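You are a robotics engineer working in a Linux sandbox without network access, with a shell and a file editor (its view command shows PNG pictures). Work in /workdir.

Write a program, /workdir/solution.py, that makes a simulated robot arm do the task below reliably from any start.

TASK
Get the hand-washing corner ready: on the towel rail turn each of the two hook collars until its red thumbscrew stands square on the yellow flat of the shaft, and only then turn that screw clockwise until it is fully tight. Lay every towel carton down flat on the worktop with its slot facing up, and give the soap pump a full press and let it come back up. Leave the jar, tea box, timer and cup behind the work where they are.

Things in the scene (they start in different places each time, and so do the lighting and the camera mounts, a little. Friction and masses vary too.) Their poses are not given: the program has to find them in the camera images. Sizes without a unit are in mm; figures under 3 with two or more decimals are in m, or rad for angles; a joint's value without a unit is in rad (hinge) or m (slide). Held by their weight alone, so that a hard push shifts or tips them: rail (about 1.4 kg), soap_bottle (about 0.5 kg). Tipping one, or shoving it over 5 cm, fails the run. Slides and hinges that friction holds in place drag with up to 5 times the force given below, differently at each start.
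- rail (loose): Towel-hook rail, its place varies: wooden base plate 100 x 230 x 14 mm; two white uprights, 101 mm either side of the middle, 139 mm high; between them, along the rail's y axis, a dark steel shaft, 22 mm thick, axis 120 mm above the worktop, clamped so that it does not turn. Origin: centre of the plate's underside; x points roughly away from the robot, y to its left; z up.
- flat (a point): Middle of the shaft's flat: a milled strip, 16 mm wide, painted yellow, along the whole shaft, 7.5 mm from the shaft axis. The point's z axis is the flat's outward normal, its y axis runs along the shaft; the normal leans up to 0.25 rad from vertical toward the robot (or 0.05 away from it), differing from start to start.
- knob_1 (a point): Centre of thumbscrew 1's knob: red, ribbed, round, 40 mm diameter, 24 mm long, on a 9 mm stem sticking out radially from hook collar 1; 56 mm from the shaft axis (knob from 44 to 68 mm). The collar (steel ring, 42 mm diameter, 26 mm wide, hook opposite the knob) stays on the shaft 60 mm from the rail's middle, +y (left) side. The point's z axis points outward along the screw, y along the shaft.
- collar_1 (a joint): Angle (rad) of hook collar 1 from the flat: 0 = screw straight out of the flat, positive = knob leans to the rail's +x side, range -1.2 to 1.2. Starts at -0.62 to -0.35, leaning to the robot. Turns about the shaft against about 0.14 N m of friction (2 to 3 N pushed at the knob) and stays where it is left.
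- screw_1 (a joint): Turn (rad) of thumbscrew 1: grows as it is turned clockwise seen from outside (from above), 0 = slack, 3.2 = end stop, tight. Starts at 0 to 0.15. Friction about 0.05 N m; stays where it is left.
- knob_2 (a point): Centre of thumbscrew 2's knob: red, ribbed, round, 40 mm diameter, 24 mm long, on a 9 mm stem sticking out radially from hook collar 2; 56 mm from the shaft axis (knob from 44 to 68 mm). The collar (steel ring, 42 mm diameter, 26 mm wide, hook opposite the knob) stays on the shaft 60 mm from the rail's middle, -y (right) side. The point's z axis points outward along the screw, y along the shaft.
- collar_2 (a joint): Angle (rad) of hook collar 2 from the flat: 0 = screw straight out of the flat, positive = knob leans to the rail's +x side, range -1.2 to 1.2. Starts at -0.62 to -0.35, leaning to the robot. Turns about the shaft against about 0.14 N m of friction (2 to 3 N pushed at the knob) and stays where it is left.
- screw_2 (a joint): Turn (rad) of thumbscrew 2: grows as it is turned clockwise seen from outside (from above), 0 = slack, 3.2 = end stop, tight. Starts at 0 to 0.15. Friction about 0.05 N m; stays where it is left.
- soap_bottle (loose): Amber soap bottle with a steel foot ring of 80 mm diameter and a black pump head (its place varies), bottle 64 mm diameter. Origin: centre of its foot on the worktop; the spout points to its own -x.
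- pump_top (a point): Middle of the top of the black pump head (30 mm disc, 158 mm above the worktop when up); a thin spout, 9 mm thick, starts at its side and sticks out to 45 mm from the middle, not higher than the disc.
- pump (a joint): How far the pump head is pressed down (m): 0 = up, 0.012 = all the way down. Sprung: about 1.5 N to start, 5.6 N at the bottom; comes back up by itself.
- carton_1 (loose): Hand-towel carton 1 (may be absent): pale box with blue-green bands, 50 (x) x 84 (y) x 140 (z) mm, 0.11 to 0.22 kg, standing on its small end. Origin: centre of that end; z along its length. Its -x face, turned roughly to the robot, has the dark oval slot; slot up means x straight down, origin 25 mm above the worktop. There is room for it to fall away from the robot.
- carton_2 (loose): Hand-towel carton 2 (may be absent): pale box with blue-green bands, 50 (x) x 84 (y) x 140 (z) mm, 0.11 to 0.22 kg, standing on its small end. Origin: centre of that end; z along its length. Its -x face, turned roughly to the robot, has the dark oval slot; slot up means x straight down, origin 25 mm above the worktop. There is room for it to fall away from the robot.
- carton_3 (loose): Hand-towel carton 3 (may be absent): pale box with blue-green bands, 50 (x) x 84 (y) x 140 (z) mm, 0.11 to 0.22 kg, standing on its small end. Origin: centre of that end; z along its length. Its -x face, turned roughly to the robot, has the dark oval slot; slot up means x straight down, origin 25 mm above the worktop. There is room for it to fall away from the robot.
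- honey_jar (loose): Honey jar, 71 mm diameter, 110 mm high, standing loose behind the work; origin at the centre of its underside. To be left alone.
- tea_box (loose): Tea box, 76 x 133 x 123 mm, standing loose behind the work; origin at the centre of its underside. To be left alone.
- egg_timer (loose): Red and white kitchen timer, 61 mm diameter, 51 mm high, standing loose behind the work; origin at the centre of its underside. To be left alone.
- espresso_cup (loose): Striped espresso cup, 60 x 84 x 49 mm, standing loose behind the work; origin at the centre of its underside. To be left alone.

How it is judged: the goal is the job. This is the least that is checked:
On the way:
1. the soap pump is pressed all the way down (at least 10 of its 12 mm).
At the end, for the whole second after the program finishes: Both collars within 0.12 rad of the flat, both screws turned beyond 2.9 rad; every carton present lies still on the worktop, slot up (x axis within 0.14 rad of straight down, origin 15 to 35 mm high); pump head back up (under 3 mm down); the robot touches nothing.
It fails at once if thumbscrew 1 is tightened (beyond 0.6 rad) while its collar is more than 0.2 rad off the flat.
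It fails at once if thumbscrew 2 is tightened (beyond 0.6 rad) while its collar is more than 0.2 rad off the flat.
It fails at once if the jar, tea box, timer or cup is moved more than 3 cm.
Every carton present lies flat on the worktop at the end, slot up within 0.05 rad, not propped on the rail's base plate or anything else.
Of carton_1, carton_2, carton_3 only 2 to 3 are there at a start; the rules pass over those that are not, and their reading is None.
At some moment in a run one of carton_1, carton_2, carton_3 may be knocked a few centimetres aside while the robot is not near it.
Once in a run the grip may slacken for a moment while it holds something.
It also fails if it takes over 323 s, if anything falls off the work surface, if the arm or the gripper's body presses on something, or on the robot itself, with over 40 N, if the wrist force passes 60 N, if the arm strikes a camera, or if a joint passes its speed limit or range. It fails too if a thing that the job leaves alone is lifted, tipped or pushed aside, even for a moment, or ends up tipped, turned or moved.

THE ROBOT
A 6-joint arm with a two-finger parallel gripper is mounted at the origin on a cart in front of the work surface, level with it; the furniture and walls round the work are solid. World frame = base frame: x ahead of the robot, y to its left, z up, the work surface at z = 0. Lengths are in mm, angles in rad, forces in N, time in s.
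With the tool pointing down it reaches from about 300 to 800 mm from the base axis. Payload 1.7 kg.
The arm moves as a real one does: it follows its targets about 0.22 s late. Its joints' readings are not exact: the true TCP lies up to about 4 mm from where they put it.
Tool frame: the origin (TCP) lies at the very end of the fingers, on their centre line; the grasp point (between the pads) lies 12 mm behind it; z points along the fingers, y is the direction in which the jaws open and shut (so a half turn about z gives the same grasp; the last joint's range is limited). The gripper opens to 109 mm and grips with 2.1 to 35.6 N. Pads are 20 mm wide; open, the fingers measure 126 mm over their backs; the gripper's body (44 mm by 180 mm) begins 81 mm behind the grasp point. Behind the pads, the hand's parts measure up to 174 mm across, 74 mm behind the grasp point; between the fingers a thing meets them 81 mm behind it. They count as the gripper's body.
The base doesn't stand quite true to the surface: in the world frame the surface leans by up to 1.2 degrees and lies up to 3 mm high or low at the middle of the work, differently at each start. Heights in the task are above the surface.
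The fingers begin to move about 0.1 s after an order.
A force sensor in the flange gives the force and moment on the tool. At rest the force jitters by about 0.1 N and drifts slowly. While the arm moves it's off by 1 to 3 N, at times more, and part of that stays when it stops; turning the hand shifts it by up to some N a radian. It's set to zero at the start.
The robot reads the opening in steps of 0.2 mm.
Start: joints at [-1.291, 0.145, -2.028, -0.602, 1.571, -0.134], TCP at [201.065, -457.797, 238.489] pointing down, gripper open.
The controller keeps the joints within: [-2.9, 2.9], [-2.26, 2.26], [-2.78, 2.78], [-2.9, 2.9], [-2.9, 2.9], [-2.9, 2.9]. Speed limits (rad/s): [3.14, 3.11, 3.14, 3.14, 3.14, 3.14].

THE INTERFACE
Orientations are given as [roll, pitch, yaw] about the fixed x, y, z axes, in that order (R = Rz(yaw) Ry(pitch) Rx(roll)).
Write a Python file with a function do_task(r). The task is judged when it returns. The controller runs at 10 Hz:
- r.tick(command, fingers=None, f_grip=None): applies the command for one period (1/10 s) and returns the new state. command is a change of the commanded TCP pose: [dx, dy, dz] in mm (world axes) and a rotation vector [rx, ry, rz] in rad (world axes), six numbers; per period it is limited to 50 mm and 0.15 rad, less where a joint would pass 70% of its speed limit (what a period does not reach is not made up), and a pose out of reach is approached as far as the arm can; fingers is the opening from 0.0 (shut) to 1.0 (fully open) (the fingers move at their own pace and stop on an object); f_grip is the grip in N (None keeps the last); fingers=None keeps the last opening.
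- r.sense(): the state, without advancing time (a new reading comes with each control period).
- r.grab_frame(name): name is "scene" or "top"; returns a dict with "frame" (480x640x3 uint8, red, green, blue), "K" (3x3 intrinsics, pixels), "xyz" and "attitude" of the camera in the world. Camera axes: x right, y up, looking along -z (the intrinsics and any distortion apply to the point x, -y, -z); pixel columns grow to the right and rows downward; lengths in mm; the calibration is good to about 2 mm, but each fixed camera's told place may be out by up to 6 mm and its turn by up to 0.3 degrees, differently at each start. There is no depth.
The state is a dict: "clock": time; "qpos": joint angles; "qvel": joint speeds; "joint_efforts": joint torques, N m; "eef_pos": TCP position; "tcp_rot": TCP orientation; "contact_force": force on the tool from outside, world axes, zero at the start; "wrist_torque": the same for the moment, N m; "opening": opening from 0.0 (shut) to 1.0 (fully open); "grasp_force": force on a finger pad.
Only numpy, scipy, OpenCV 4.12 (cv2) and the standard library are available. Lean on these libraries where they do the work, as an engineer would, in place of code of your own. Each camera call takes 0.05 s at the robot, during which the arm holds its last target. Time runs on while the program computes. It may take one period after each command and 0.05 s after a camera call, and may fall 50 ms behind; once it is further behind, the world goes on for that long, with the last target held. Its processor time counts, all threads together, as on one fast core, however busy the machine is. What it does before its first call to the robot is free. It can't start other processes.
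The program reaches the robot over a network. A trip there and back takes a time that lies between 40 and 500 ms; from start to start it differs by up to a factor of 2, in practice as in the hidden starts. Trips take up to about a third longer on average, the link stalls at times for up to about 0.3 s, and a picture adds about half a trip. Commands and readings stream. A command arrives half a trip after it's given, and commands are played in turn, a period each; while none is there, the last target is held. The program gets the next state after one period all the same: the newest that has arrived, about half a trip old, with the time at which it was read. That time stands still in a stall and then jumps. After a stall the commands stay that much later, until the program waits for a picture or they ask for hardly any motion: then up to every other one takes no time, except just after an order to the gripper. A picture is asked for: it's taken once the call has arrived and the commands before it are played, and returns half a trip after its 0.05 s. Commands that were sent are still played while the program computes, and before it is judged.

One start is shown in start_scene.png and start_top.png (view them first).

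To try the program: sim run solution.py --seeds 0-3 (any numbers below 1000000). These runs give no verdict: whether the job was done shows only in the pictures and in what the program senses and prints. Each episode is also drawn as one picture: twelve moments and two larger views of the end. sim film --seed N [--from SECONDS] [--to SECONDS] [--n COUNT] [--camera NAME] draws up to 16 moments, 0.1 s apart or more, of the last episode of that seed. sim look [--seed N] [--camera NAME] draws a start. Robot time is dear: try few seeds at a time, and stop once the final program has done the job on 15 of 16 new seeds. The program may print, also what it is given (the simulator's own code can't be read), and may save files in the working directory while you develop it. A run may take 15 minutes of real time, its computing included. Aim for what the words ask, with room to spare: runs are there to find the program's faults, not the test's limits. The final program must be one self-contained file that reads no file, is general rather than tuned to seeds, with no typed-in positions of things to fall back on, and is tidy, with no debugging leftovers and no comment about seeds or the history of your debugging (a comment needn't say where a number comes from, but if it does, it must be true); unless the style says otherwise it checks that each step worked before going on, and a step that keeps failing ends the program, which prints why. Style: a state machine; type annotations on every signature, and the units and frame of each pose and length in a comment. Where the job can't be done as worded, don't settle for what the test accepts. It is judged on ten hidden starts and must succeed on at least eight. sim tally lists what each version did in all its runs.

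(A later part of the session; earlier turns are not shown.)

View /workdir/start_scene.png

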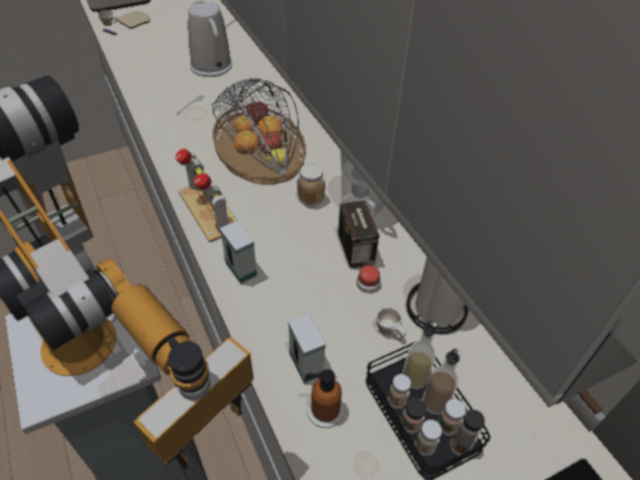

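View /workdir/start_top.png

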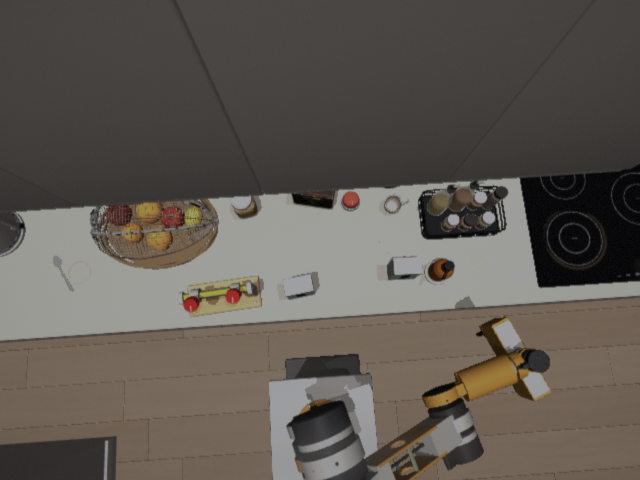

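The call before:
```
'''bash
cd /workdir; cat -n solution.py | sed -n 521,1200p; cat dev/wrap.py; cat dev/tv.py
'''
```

```text
   521	        peaks += [Carton(p * [1, 1, 0], float(yaw), False, float(s)) for p, s in zip(plane[best], score[best])]
   522	    return confirm_cartons(views, distinct(peaks, 25.0)[:8], least=0.42)
   523	
   524	
   525	def find_lying(views: Sequence[View]) -> list[Carton]:
   526	    """All cartons that lie slot up: from above, a dark oval on a pale face."""
   527	    step = 1.5  # mm
   528	    plane = level_grid(CARTON[0], step)
   529	    light = views[0].sample(views[0].rgb, plane).mean(axis=2)
   530	    surround = cv2.morphologyEx(light, cv2.MORPH_CLOSE, np.ones((31, 31)))
   531	    dark = cv2.morphologyEx((light < 0.7 * surround).astype(np.uint8), cv2.MORPH_CLOSE, np.ones((3, 3)))
   532	    guesses = []
   533	    for contour in cv2.findContours(dark, cv2.RETR_LIST, cv2.CHAIN_APPROX_SIMPLE)[0]:
   534	        corners = cv2.boxPoints(cv2.minAreaRect(contour))[:, ::-1] * step + plane[0, 0, :2]  # mm, world
   535	        short, long = sorted(np.diff(corners[:3], axis=0), key=np.linalg.norm)
   536	        if 20.0 < np.linalg.norm(short) < 36.0 and 64.0 < np.linalg.norm(long) < 86.0:
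   537	            away = long * np.copysign(1.0 / np.linalg.norm(long), long[0])
   538	            base = np.append(corners.mean(axis=0) - SLOT_OFFSET * away, 0.0)
   539	            guesses.append(Carton(base, float(np.arctan2(away[1], away[0])), True))
   540	    return confirm_cartons(views, guesses, least=0.35)
   541	
   542	
   543	def still_there(view: View, carton: Carton) -> bool:
   544	    """Whether the carton's outline fits the view better in its place than a little way off."""
   545	    def best(radii: Sequence[float]) -> float:
   546	        return max(outline_score(view, carton.base + shift, carton.size, carton.yaw)
   547	                   for radius in radii for shift in ring(radius, 0.0))
   548	
   549	    return best([0.0, 3.0, 6.0]) > max(0.3, best([16.0, 24.0, 32.0, 40.0, 48.0]))
   550	
   551	
   552	# ---------------------------------------------------------------- arm
   553	
   554	def tool_down(frame: Rotation, spin: float = 0.0) -> Rotation:
   555	    """Tool pointing along the frame's -z, jaws along its y, then turned by spin (rad) about its z."""
   556	    return frame * rot_z(spin) * rot_x(np.pi)
   557	
   558	
   559	def ramp(duration: float) -> Vec:
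   560	    """Shares of a move, one per period, at a top speed that alone would take duration (s)."""
   561	    speed = np.convolve(np.ones(max(1, int(np.ceil(duration / PERIOD)))), np.ones(3))
   562	    return np.cumsum(speed) / speed.sum()
   563	
   564	
   565	class Arm:
   566	    """Motion of the TCP over the delayed link. Poses are in mm in the world."""
   567	
   568	    def __init__(self, robot: Any) -> None:
   569	        self.robot = robot
   570	        self.state: dict[str, Any] = robot.sense()
   571	        self.target_pos, self.target_rot = self.pos, self.rot
   572	
   573	    @property
   574	    def pos(self) -> Vec:
   575	        return np.array(self.state["eef_pos"], float)
   576	
   577	    @property
   578	    def rot(self) -> Rotation:
   579	        return Rotation.from_euler("xyz", self.state["tcp_rot"])
   580	
   581	    @property
   582	    def force(self) -> Vec:
   583	        """Force on the tool, N, world."""
   584	        return np.array(self.state["contact_force"], float)
   585	
   586	    @property
   587	    def moment(self) -> Vec:
   588	        """Moment on the tool, N m, world."""
   589	        return np.array(self.state["wrist_torque"], float)
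   590	
   591	    @property
   592	    def wrist(self) -> float:
   593	        """Angle of the last joint, rad."""
   594	        return float(self.state["qpos"][5])
   595	
   596	    @property
   597	    def opening(self) -> float:
   598	        """Gap between the pads, mm."""
   599	        return float(self.state["opening"]) * MAX_OPENING
   600	
   601	    def step(self, pos: Vec | None = None, rot: Rotation | None = None,
   602	             gap: float | None = None, grip: float | None = None) -> bool:
   603	        """Command a pose, a finger gap (mm) and a grip (N) for a period; True on a new reading."""
   604	        pos = self.target_pos if pos is None else np.array(pos, float)
   605	        rot = self.target_rot if rot is None else rot
   606	        clock = self.state["clock"]
   607	        command = np.concatenate([pos - self.target_pos, (rot * self.target_rot.inv()).as_rotvec()])
   608	        fingers = None if gap is None else float(np.clip(gap / MAX_OPENING, 0.0, 1.0))
   609	        self.state = self.robot.tick(command.tolist(), fingers=fingers, f_grip=grip)
   610	        self.target_pos, self.target_rot = pos, rot
   611	        return bool(self.state["clock"] > clock)
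   612	
   613	    def hold(self, readings: int) -> tuple[Vec, Vec]:
   614	        """Stand still for some new readings; their mean force (N) and moment (N m), world."""
   615	        seen = []
   616	        while len(seen) < readings:
   617	            if self.step():
   618	                seen.append(np.concatenate([self.force, self.moment]))
   619	        mean = np.mean(seen, axis=0)
   620	        return mean[:3], mean[3:]
   621	
   622	    def wait_for(self, done: Callable[[], bool], readings: int) -> bool:
   623	        """Stand still until done holds, for at most so many new readings."""
   624	        for _ in range(readings):
   625	            self.hold(1)
   626	            if done():
   627	                return True
   628	        return False
   629	
   630	    def near_target(self, within: float) -> bool:
   631	        """Whether the TCP is within (mm) of its target, a turn counting at a 50 mm lever."""
   632	        turn = (self.rot * self.target_rot.inv()).magnitude()
   633	        return bool(max(np.linalg.norm(self.pos - self.target_pos), 50.0 * turn) < within)
   634	
   635	    def glide(self, pos: Vec, rot: Rotation | None = None, speed: float = 250.0) -> None:
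   636	        """Send a straight move to pos (mm, world) at up to speed (mm/s) and 1.1 rad/s."""
   637	        start, start_rot = self.target_pos, self.target_rot
   638	        turn = np.zeros(3) if rot is None else (rot * start_rot.inv()).as_rotvec()
   639	        for share in ramp(max(np.linalg.norm(pos - start) / speed, np.linalg.norm(turn) / 1.1)):
   640	            self.step(start + share * (pos - start), Rotation.from_rotvec(share * turn) * start_rot)
   641	
   642	    def move(self, pos: Vec, rot: Rotation | None = None, speed: float = 250.0, within: float = 0.6) -> None:
   643	        """Go through free space to pos (mm, world) and arrive about within (mm) of it."""
   644	        rot = self.target_rot if rot is None else rot
   645	        for slack in (0.0, 1.0, 2.0):
   646	            self.glide(pos, rot, speed)
   647	            if self.wait_for(lambda: self.near_target(within), 18) or self.near_target(within + slack):
   648	                return
   649	            if np.linalg.norm(self.force) > 25.0:
   650	                break
   651	            # Commands are increments, so an error that lasts is made up from the reading.
   652	            self.target_pos, self.target_rot = self.pos, self.rot
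   653	        raise StepFailed(f"the arm did not reach {np.round(pos)} mm")
   654	
   655	    def rise(self, height: float) -> None:
   656	        """Go straight up to height (mm, world) if the TCP is below it."""
   657	        if self.target_pos[2] < height:
   658	            self.glide(np.append(self.target_pos[:2], height))
   659	
   660	    def travel(self, pos: Vec, rot: Rotation, height: float = TRAVEL_HEIGHT, speed: float = 300.0) -> None:
   661	        """Send a move up to height (mm), across to above pos (mm, world) and round to rot."""
   662	        self.rise(height)
   663	        goal = np.append(pos[:2], max(height, pos[2]))
   664	        if np.linalg.norm(goal - self.target_pos) > 450.0:
   665	            # A long move bends away from the base and passes the middle of the wrist's range.
   666	            middle = (goal + self.target_pos) / 2
   667	            middle[:2] *= max(1.0, 1.35 * REACH[0] / np.linalg.norm(middle[:2]))
   668	            self.glide(middle, tool_down(rot_z(0.0)))
   669	        self.glide(goal, rot, speed)
   670	
   671	    def feel_down(self, lowest: float, push: float, pace: float) -> bool:
   672	        """Creep down at pace (mm/s) until pushed back with push (N); False at height lowest (mm)."""
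   673	        free = self.hold(3)[0][2]
   674	        while self.target_pos[2] > lowest:
   675	            # The target never gets far ahead of the last reading, which bounds the force.
   676	            ahead = self.pos[2] - self.target_pos[2] > 2.2
   677	            self.step(self.target_pos - [0.0, 0.0, 0.04 if ahead else pace * PERIOD])
   678	            if self.force[2] - free > push and self.hold(4)[0][2] - free > push:
   679	                return True
   680	        return False
   681	
   682	    def open_to(self, gap: float) -> None:
   683	        """Open the fingers to gap (mm) and wait for them."""
   684	        self.step(gap=gap)
   685	        if not self.wait_for(lambda: abs(self.opening - gap) < 3.0, 25):
   686	            raise StepFailed("the fingers did not open")
   687	
   688	    def close_on(self, width: float, grip: float, pace: float = 40.0) -> None:
   689	        """Close at pace (mm/s) with grip (N) on a thing of width (mm)."""
   690	        for gap in np.arange(self.opening, width - 8.0, -pace * PERIOD):
   691	            self.step(gap=gap, grip=grip)
   692	        self.step(gap=0.0, grip=grip)
   693	        self.wait_for(lambda: self.state["grasp_force"] > 0.7 * grip or self.opening < width - 8.0, 20)
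   694	        if self.opening < width - 6.0 or (grip > LIGHT_GRIP and self.opening > width + 10.0):
   695	            raise StepFailed(f"the fingers stopped {self.opening:.0f} mm apart on a thing {width:.0f} mm wide")
   696	
   697	    def centre_on(self, width: float, gap: float) -> Vec:
   698	        """The TCP position (mm, world) that centres the jaws on a thing of width (mm) between them.
   699	
   700	        With the lightest grip the first finger to touch stops both. What is left of the opening
   701	        says how far off the hand is, and the force says which way. The fingers end gap (mm) apart.
   702	        """
   703	        axis = self.target_rot.apply([0.0, 1.0, 0.0])
   704	        for _ in range(4):
   705	            free = self.hold(3)[0]
   706	            self.close_on(width, LIGHT_GRIP)
   707	            self.hold(2)
   708	            push = (self.hold(3)[0] - free) @ axis
   709	            off = np.sign(push) * max(0.0, self.opening - width) / 2
   710	            centre = self.pos + off * axis
   711	            self.open_to(gap)
   712	            if abs(off) < 1.0:
   713	                return centre
   714	            self.move(centre, speed=60.0)
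   715	        raise StepFailed("the fingers could not be centred")
   716	
   717	    def back_off(self) -> None:
   718	        """Let go and withdraw along the fingers, then upward."""
   719	        if self.opening > 2.0:
   720	            self.step(gap=self.opening + 25.0)
   721	        self.hold(12)
   722	        self.target_pos, self.target_rot = self.pos, self.rot
   723	        if self.pos[2] < TRAVEL_HEIGHT - 20.0:
   724	            self.glide(self.pos - self.rot.apply([0.0, 0.0, 35.0]), speed=80.0)
   725	        self.rise(TRAVEL_HEIGHT)
   726	
   727	
   728	# ---------------------------------------------------------------- the job
   729	
   730	class State(Enum):
   731	    SURVEY = auto()
   732	    LAY_CARTON = auto()
   733	    CHECK_CARTONS = auto()
   734	    FEEL_RAIL = auto()
   735	    PRESS_PUMP = auto()
   736	    TURN_COLLARS = auto()
   737	    CHECK_RAIL = auto()
   738	    TIGHTEN_SCREW = auto()
   739	    FINAL_CHECK = auto()
   740	    DONE = auto()
   741	
   742	
   743	# After these fail the scene is looked at again; any other state is simply tried again.
   744	AFTER_FAILURE = {State.LAY_CARTON: State.CHECK_CARTONS, State.TURN_COLLARS: State.CHECK_RAIL,
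   745	                 State.TIGHTEN_SCREW: State.CHECK_RAIL}
   746	MOST_FAILURES = 3   # of one state
   747	MOST_VISITS = {State.LAY_CARTON: 8, State.TURN_COLLARS: 5, State.TIGHTEN_SCREW: 6}
   748	
   749	
   750	@dataclass
   751	class Screw:
   752	    turn: float = 0.075   # rad from slack: mid-range at the start, later as its pointer shows
   753	    drag: float = 0.25    # N m to keep it turning
   754	    tried: bool = False
   755	    stop_felt: bool = False
   756	
   757	    @property
   758	    def tight(self) -> bool:
   759	        return self.turn > SCREW_STOP - (0.12 if self.stop_felt else 0.0)
   760	
   761	
   762	class Job:
   763	    """The state machine. Each state does one step, checks it and names the next state."""
   764	
   765	    def __init__(self, robot: Any) -> None:
   766	        self.robot = robot
   767	        self.arm = Arm(robot)
   768	        self.park = (self.arm.pos, self.arm.rot)  # mm, world: the start hides no work from the cameras
   769	        self.shifts = np.zeros((2, 3))            # correction of each camera's place, mm, world
   770	        self.felt = np.zeros(3)                   # felt minus seen place of the rail, mm, world
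   771	        self.flat = float(np.mean(FLAT_LEANS))    # lean of the flat, rad
   772	        self.strips: list[Strip] = []
   773	        self.rail = Rail(np.zeros(3), 0.0, np.zeros(2))
   774	        self.screws = [Screw(), Screw()]
   775	        self.pump = np.zeros(3)                   # top of the pump head, mm, world
   776	        self.pressed = False
   777	        self.standing: list[Carton] = []
   778	        self.lying: list[Carton] = []
   779	        self.carton_count = 2                     # the most seen at one time, and never under two
   780	        self.knocked = False                      # a carton was found moved, which happens only once
   781	        self.fumbled = False                      # a carton was reached for but not laid
   782	
   783	    def run(self) -> None:
   784	        steps: dict[State, Callable[[], State]] = {
   785	            State.SURVEY: self.survey,
   786	            State.LAY_CARTON: self.lay_carton,
   787	            State.CHECK_CARTONS: self.check_cartons,
   788	            State.FEEL_RAIL: self.feel_rail,
   789	            State.PRESS_PUMP: self.press_pump,
   790	            State.TURN_COLLARS: self.turn_collars,
   791	            State.CHECK_RAIL: self.check_rail,
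   792	            State.TIGHTEN_SCREW: self.tighten_screw,
   793	            State.FINAL_CHECK: self.final_check,
   794	        }
   795	        visits: Counter[State] = Counter()
   796	        failures: Counter[State] = Counter()
   797	        state = State.SURVEY
   798	        while state is not State.DONE:
   799	            visits[state] += 1
   800	            if visits[state] > MOST_VISITS.get(state, np.inf):
< truncated lines 281-374 >
... State:
   895	        """Grip the nearest standing carton near its top, tip it, and lower it about its far edge."""
   896	        arm = self.arm
   897	        carton = min(self.standing, key=lambda c: abs(c.base[1] - arm.target_pos[1]))
   898	        bed = self.plan_bed(carton)
   899	        held = np.array([-2.0, 0.0, CARTON[2] - 22.0])  # grasp point, mm, carton frame
   900	        grasp = self.for_arm(carton.base * [1, 1, 0]) + rot_z(carton.yaw).apply(held)  # mm, world
   901	        edge = self.for_arm(bed.base) - rot_z(bed.yaw).apply([CARTON[2] / 2, 0.0, 0.0])  # pivot, mm, world
   902	
   903	        def on_arc(tip: float) -> Vec:
   904	            """Grasp point (mm, world) with the carton tipped by tip (rad) about its far edge."""
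   905	            return edge + (rot_z(bed.yaw) * rot_y(tip)).apply(held - [CARTON[0] / 2, 0.0, 0.0])
   906	
   907	        def carry(point: Vec, yaw: float, pitch: float, grip: float) -> None:
   908	            """One period with the grasp point at point (mm, world), the hand at yaw and pitch (rad)."""
   909	            tool = tool_down(rot_z(yaw) * rot_y(pitch))
   910	            arm.step(point + tool.apply([0.0, 0.0, PAD_DEPTH]), tool, grip=grip)
   911	
   912	        # The fingers come from the slot side: a miss then nudges the carton and cannot jam on it.
   913	        front = grasp + rot_z(carton.yaw).apply([-46.0, 0.0, -PAD_DEPTH])  # TCP, mm, world
   914	        arm.step(gap=MAX_OPENING)
   915	        arm.travel(front, tool_down(rot_z(carton.yaw)), height=PUMP_HEIGHT + 22.0)
   916	        if not self.knocked and not still_there(self.picture(1), carton):
   917	            self.knocked = True
   918	            raise StepFailed("the carton is no longer where it was seen")
   919	        if not arm.wait_for(lambda: arm.near_target(8.0), 10):
   920	            arm.move(arm.target_pos, within=8.0)
   921	        self.fumbled = True
   922	        arm.glide(front, speed=200.0)
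   923	        arm.glide(grasp - [0.0, 0.0, PAD_DEPTH], speed=120.0)
   924	        arm.hold(1)
   925	        arm.close_on(CARTON[1], GRIP, pace=120.0)
   926	
   927	        # Up to SWING the hand turns with the carton; from there the carton pivots between the pads.
   928	        for share in ramp(0.6):
   929	            lift = 10.0 * np.sqrt(abs(np.sin(np.pi * share)))  # mm
   930	            carry(grasp + share * (on_arc(SWING) - grasp) + [0.0, 0.0, lift],
   931	                  carton.yaw + share * (bed.yaw - carton.yaw), share * SWING, GRIP)
   932	        for share in ramp(1.1):
   933	            carry(on_arc(SWING + share * (np.pi / 2 - SWING)) - [0.0, 0.0, 5.0 * share],
   934	                  bed.yaw, (1.0 - share) * SWING, PIVOT_GRIP)
   935	        arm.hold(3)
   936	        if abs(arm.opening - CARTON[1]) > 6.0:
   937	            raise StepFailed("the carton slipped out of the fingers")
   938	        arm.step(gap=MAX_OPENING)
   939	        arm.hold(2)
   940	        self.fumbled = False
   941	        self.standing = [other for other in self.standing if other is not carton]
   942	        self.lying.append(bed)
   943	        return State.LAY_CARTON if self.standing else State.CHECK_CARTONS
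   944	
   945	    def check_cartons(self) -> State:
   946	        """After a fumble, standing cartons wait until touching the rail has improved the aim."""
   947	        views = self.look()
   948	        self.see_rail(views)
   949	        self.see_cartons(views)
   950	        if self.standing and (self.pressed or not self.fumbled):
   951	            return State.LAY_CARTON
   952	        return State.CHECK_RAIL if self.pressed else State.FEEL_RAIL
   953	
   954	    # -------- pump
   955	
   956	    def press_pump(self) -> State:
   957	        """Press the head to its stop with shut fingers, and feel the spring bring it back."""
   958	        arm = self.arm
   959	        top = self.for_arm(self.pump)  # mm, world
   960	        arm.step(gap=0.0, grip=GRIP)
   961	        arm.travel(top, tool_down(rot_z(0.0)))
   962	        arm.move(top + [0.0, 0.0, 16.0], speed=150.0, within=1.5)
   963	        if not arm.feel_down(PUMP_HEIGHT - 35.0, push=11.0, pace=6.0):
   964	            raise StepFailed("the fingers did not meet the pump head")
   965	        arm.hold(3)
   966	        bottom = arm.pos  # mm, world
   967	        arm.glide(bottom + [0.0, 0.0, 9.5], speed=15.0)
   968	        arm.wait_for(lambda: arm.near_target(0.7), 15)
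   969	        sprung = arm.hold(4)[0][2]
   970	        arm.move(bottom + [0.0, 0.0, 22.0], speed=15.0, within=1.5)
   971	        if sprung - arm.hold(4)[0][2] < 0.6:
   972	            raise StepFailed("the pump head did not follow the fingers up through its stroke")
   973	        self.pressed = True
   974	        return State.TURN_COLLARS
   975	
   976	    # -------- rail
   977	
   978	    def feel_rail(self) -> State:
   979	        """Touch a knob and the shaft to learn how the arm's reckoning differs from the camera's."""
   980	        arm, rail = self.arm, self.rail
   981	        tcp = rail.knob(1) - [0.0, 0.0, PAD_DEPTH - 2.0]  # mm, world
   982	        arm.step(gap=76.0)
   983	        arm.travel(tcp, tool_down(rail.frame()))
   984	        arm.move(tcp + [0.0, 0.0, 50.0], within=3.0)
   985	        arm.move(tcp, speed=80.0)
   986	        knob = arm.centre_on(KNOB_WIDTH, gap=64.0)  # mm, world
   987	
   988	        arm.travel(rail.centre, tool_down(rail.frame(), ACROSS), speed=120.0)
   989	        arm.move(rail.point(0.0, KNOB_RADIUS), within=3.0)
   990	        arm.move(rail.point(0.0, -PAD_DEPTH - 2.0), speed=80.0)
   991	        shaft = arm.centre_on(SHAFT_GAP, gap=40.0)  # mm, world
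   992	        arm.move(np.append(shaft[:2], SHAFT_HEIGHT + 24.0), speed=120.0, within=2.0)
   993	        arm.step(gap=0.0, grip=GRIP)
   994	        if not arm.feel_down(SHAFT_HEIGHT - 14.0, push=4.0, pace=4.0):
   995	            raise StepFailed("the fingers did not meet the shaft")
   996	        shaft[2] = arm.pos[2] - FLAT_RADIUS
   997	
   998	        # Even a light touch can slide the rail, so compare with where it is seen afterwards.
   999	        views = self.look()
  1000	        seen, strip = self.see_rail(views)
  1001	        self.flat = likely_flat(self.strips + [strip], seen.leans)
  1002	        seen = self.see_rail(views)[0]
  1003	        offset = seen.frame().inv().apply(shaft - seen.centre)  # mm, rail frame
  1004	        offset[1] = seen.frame().inv().apply(knob - seen.knob(1))[1]
  1005	        if np.linalg.norm(offset) > 25.0:
  1006	            raise StepFailed("the rail is not felt where it is seen")
  1007	        self.felt = seen.frame().apply(offset)
  1008	        self.rail = replace(seen, centre=seen.centre + self.felt)
  1009	        return State.PRESS_PUMP
  1010	
  1011	    def off_flat(self) -> list[int]:
  1012	        return [k for k in (0, 1) if abs(self.rail.leans[k] - self.flat) > COLLAR_TOLERANCE]
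  1013	
  1014	    def turn_collars(self) -> State:
  1015	        """Grip each knob with the jaws across the shaft and roll it about the shaft onto the flat.
  1016	
  1017	        A firm grip turns the collar with a moment, where a push could tip the rail. The hand
  1018	        slants along the shaft so that the elbow need not fold up.
  1019	        """
  1020	        arm, rail = self.arm, self.rail
  1021	
  1022	        def pose(index: int, lean: float, back: float = 0.0) -> tuple[Vec, Rotation]:
  1023	            """TCP pose (mm, world) on a knob at lean (rad), drawn back (mm) along the fingers."""
  1024	            tool = tool_down(rail.frame(lean) * rot_x(-SLANT), ACROSS)
  1025	            knob = rail.point(COLLAR_Y[index], KNOB_RADIUS, lean)
  1026	            return knob + tool.apply([0.0, 0.0, PAD_DEPTH - 2.0 - back]), tool
  1027	
  1028	        for index in self.off_flat():
  1029	            start = rail.leans[index]
  1030	            goal = self.flat + np.copysign(COLLAR_LAG, self.flat - start)
  1031	            arm.step(gap=70.0)
  1032	            arm.travel(*pose(index, start, back=45.0), speed=120.0)
  1033	            arm.move(*pose(index, start, back=45.0), speed=100.0, within=3.0)
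  1034	            arm.move(*pose(index, start), speed=60.0)
  1035	            free = arm.hold(3)[0]
  1036	            arm.close_on(KNOB_WIDTH, GRIP / 2)
  1037	            arm.step(grip=FIRM_GRIP)
  1038	            arm.hold(3)
  1039	            for share in ramp(abs(goal - start) / 0.2):
  1040	                arm.step(*pose(index, start + share * (goal - start)))
  1041	                if np.linalg.norm(arm.force - free) > 32.0:
  1042	                    raise StepFailed("the collar is jammed")
  1043	            arm.hold(10)
  1044	            arm.open_to(70.0)
  1045	            arm.glide(*pose(index, goal, back=45.0), speed=120.0)
  1046	        return State.CHECK_RAIL
  1047	
  1048	    def check_rail(self) -> State:
  1049	        """A screw is only turned right after its collar has been seen square on the flat."""
  1050	        views = self.look()
  1051	        seen = self.see_rail(views)[0]
  1052	        for index, screw in enumerate(self.screws):
  1053	            if screw.tried:
  1054	                screw.turn = pointer_turn(views[0], seen, index)
  1055	        if self.off_flat():
  1056	            return State.TURN_COLLARS
  1057	        return State.FINAL_CHECK if all(screw.tight for screw in self.screws) else State.TIGHTEN_SCREW
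  1058	
  1059	    def tighten_screw(self) -> State:
  1060	        """Grip a slack screw's knob and turn it clockwise until its end stop is felt."""
  1061	        arm = self.arm
  1062	        index = next(k for k in (0, 1) if not self.screws[k].tight)
  1063	        screw, frame = self.screws[index], self.rail.frame(self.flat)
  1064	        axis = frame.apply([0.0, 0.0, 1.0])  # outward along the screw, world
  1065	        tcp = self.rail.point(COLLAR_Y[index], KNOB_RADIUS - PAD_DEPTH + 2.0, self.flat)  # mm, world
  1066	        # The jaws start, and after half a turn end, across the shaft, which keeps the screw square.
  1067	        arm.step(gap=66.0)
  1068	        arm.travel(tcp + 50.0 * axis, tool_down(frame, ACROSS))
  1069	        arm.move(tcp + 50.0 * axis, within=3.0)
  1070	        arm.move(tcp, speed=80.0)
  1071	        free, free_moment = arm.hold(3)
  1072	        arm.close_on(KNOB_WIDTH, FIRM_GRIP)
  1073	        start, depth = arm.wrist, 0.0  # rad; mm along the fingers
  1074	        moments: list[float] = []      # N m against the turn
  1075	
  1076	        def twist(turn: float) -> None:
  1077	            """One period at turn (rad), leaning on the knob so that the rail does not turn with it."""
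  1078	            nonlocal depth
  1079	            depth = float(np.clip(depth + 0.011 * (HOLD_DOWN - (arm.force - free) @ axis), -2.0, 5.0))
  1080	            if arm.step(tcp - depth * axis, tool_down(frame, ACROSS - turn)):
  1081	                moments.append(float((arm.moment - free_moment) @ axis))
  1082	
  1083	        screw.tried, screw.stop_felt = True, False
  1084	        left = max(0.0, SCREW_STOP - screw.turn)  # rad
  1085	        while len(moments) < 15:
  1086	            twist(0.0)
  1087	        turned = left - 0.2 if left > 1.0 else 0.0  # rad that can be turned briskly
  1088	        if turned:
  1089	            for share in ramp(turned / 0.7):
  1090	                twist(share * turned)
  1091	            screw.drag = float(np.median(moments[-10:]))
  1092	        for _ in range(250):
  1093	            if screw.stop_felt or arm.wrist - start > left + 0.2 or arm.wrist > WRIST_RANGE:
  1094	                break
  1095	            turned += 0.001 if turned - (arm.wrist - start) > 0.035 else 0.007
  1096	            twist(turned)
  1097	            screw.stop_felt = min(moments[-2:]) > screw.drag + STOP_MOMENT
  1098	        arm.open_to(60.0)
  1099	        arm.glide(tcp + 50.0 * axis, speed=120.0)
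  1100	        return State.CHECK_RAIL
  1101	
  1102	    def final_check(self) -> State:
  1103	        """All cartons must still lie slot up, and none on the base plate or on another."""
  1104	        self.see_cartons(self.look())
  1105	        if self.standing:
  1106	            return State.LAY_CARTON
  1107	        if len(self.lying) < self.carton_count:
  1108	            raise StepFailed("a carton neither stands nor lies slot up")
  1109	        for carton in self.lying:
  1110	            if any(carton.footprint().gap(box) < -8.0 for box in [self.plate()] + self.other_cartons(carton)):
  1111	                raise StepFailed("a carton is propped on something")
  1112	        return State.DONE
  1113	
  1114	
  1115	def do_task(r: Any) -> None:
  1116	    Job(r).run()


# ---- dev tracing
TRACE,SHOTS=[],[]
_step=Arm.step
def step(self,*a,**k):
    o=_step(self,*a,**k);TRACE.append([self.state['clock'],*self.pos,*self.target_pos,*self.force,*self.moment,self.opening,self.state['grasp_force'],*self.state['qpos']]);return o
Arm.step=step
def picture(self,c):
    sh=self.robot.grab_frame(CAMERAS[c]);SHOTS.append((self.arm.state['clock'],c,sh,self.shifts[c].copy()));return View(sh,self.shifts[c])
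Job.picture=picture
def tr(name):
    f=getattr(Job,name)
    def g(self):
        n=len(TRACE);o=f(self);T=np.array(TRACE[n:] or [[0]*21]);x=''
        if name in('survey','feel_rail','check_rail'):x=f'rail {self.rail.centre-self.felt} {self.rail.yaw:.3f} off {self.rail.leans-self.flat} flat {self.flat:.3f} felt {self.felt} {[round(s.turn,2) for s in self.screws]}'
        if name=='survey':x+=str(self.strips[0].lean)[:6]
        if name in('survey','check_cartons','final_check'):x+=str([(c.base.round().tolist(),round(c.yaw,2),round(c.score,2),c.lying) for c in self.standing+self.lying])
        if name=='tighten_screw':x=str([(round(s.drag,2),s.stop_felt) for s in self.screws])
        print(round(self.arm.state['clock']),name,'F',np.linalg.norm(T[:,7:10],axis=1).max().round(),'q3',T[:,17].min().round(2),x);return o
    setattr(Job,name,g)
for n in 'survey lay_carton check_cartons feel_rail press_pump turn_collars check_rail tighten_screw final_check'.split():tr(n)
def do_task(r):
    import pickle
    np.set_printoptions(precision=2,suppress=True,linewidth=170)
    try: Job(r).run()
    finally:
        k=int(abs(SHOTS[0][2]['xyz'][0])*1000);print('id',k)
        pickle.dump((np.array(TRACE),SHOTS),open(f'/workdir/data/r{k}.pkl','wb'))
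import sys;sys.path.insert(0,'..')
from common import *
from solution import *
import time
cv2.setNumThreads(1)
class R:
    def __init__(s,d):s.d=d
    def sense(s):return s.d['s']
    def grab_frame(s,n):return s.d[n]
for i in range(16):
    j=Job(R(load(i)));t=time.process_time();j.survey()
    print(i,len(j.standing),len(j.lying),round(time.process_time()-t,2),j.shifts.ravel().round(1),[c.base[2].round().item() for c in j.standing],j.pump.round(),j.rail.leans,round(j.rail.yaw,3),np.array([j.strips[0].lean,likely_flat(j.strips,j.rail.leans)]))
```

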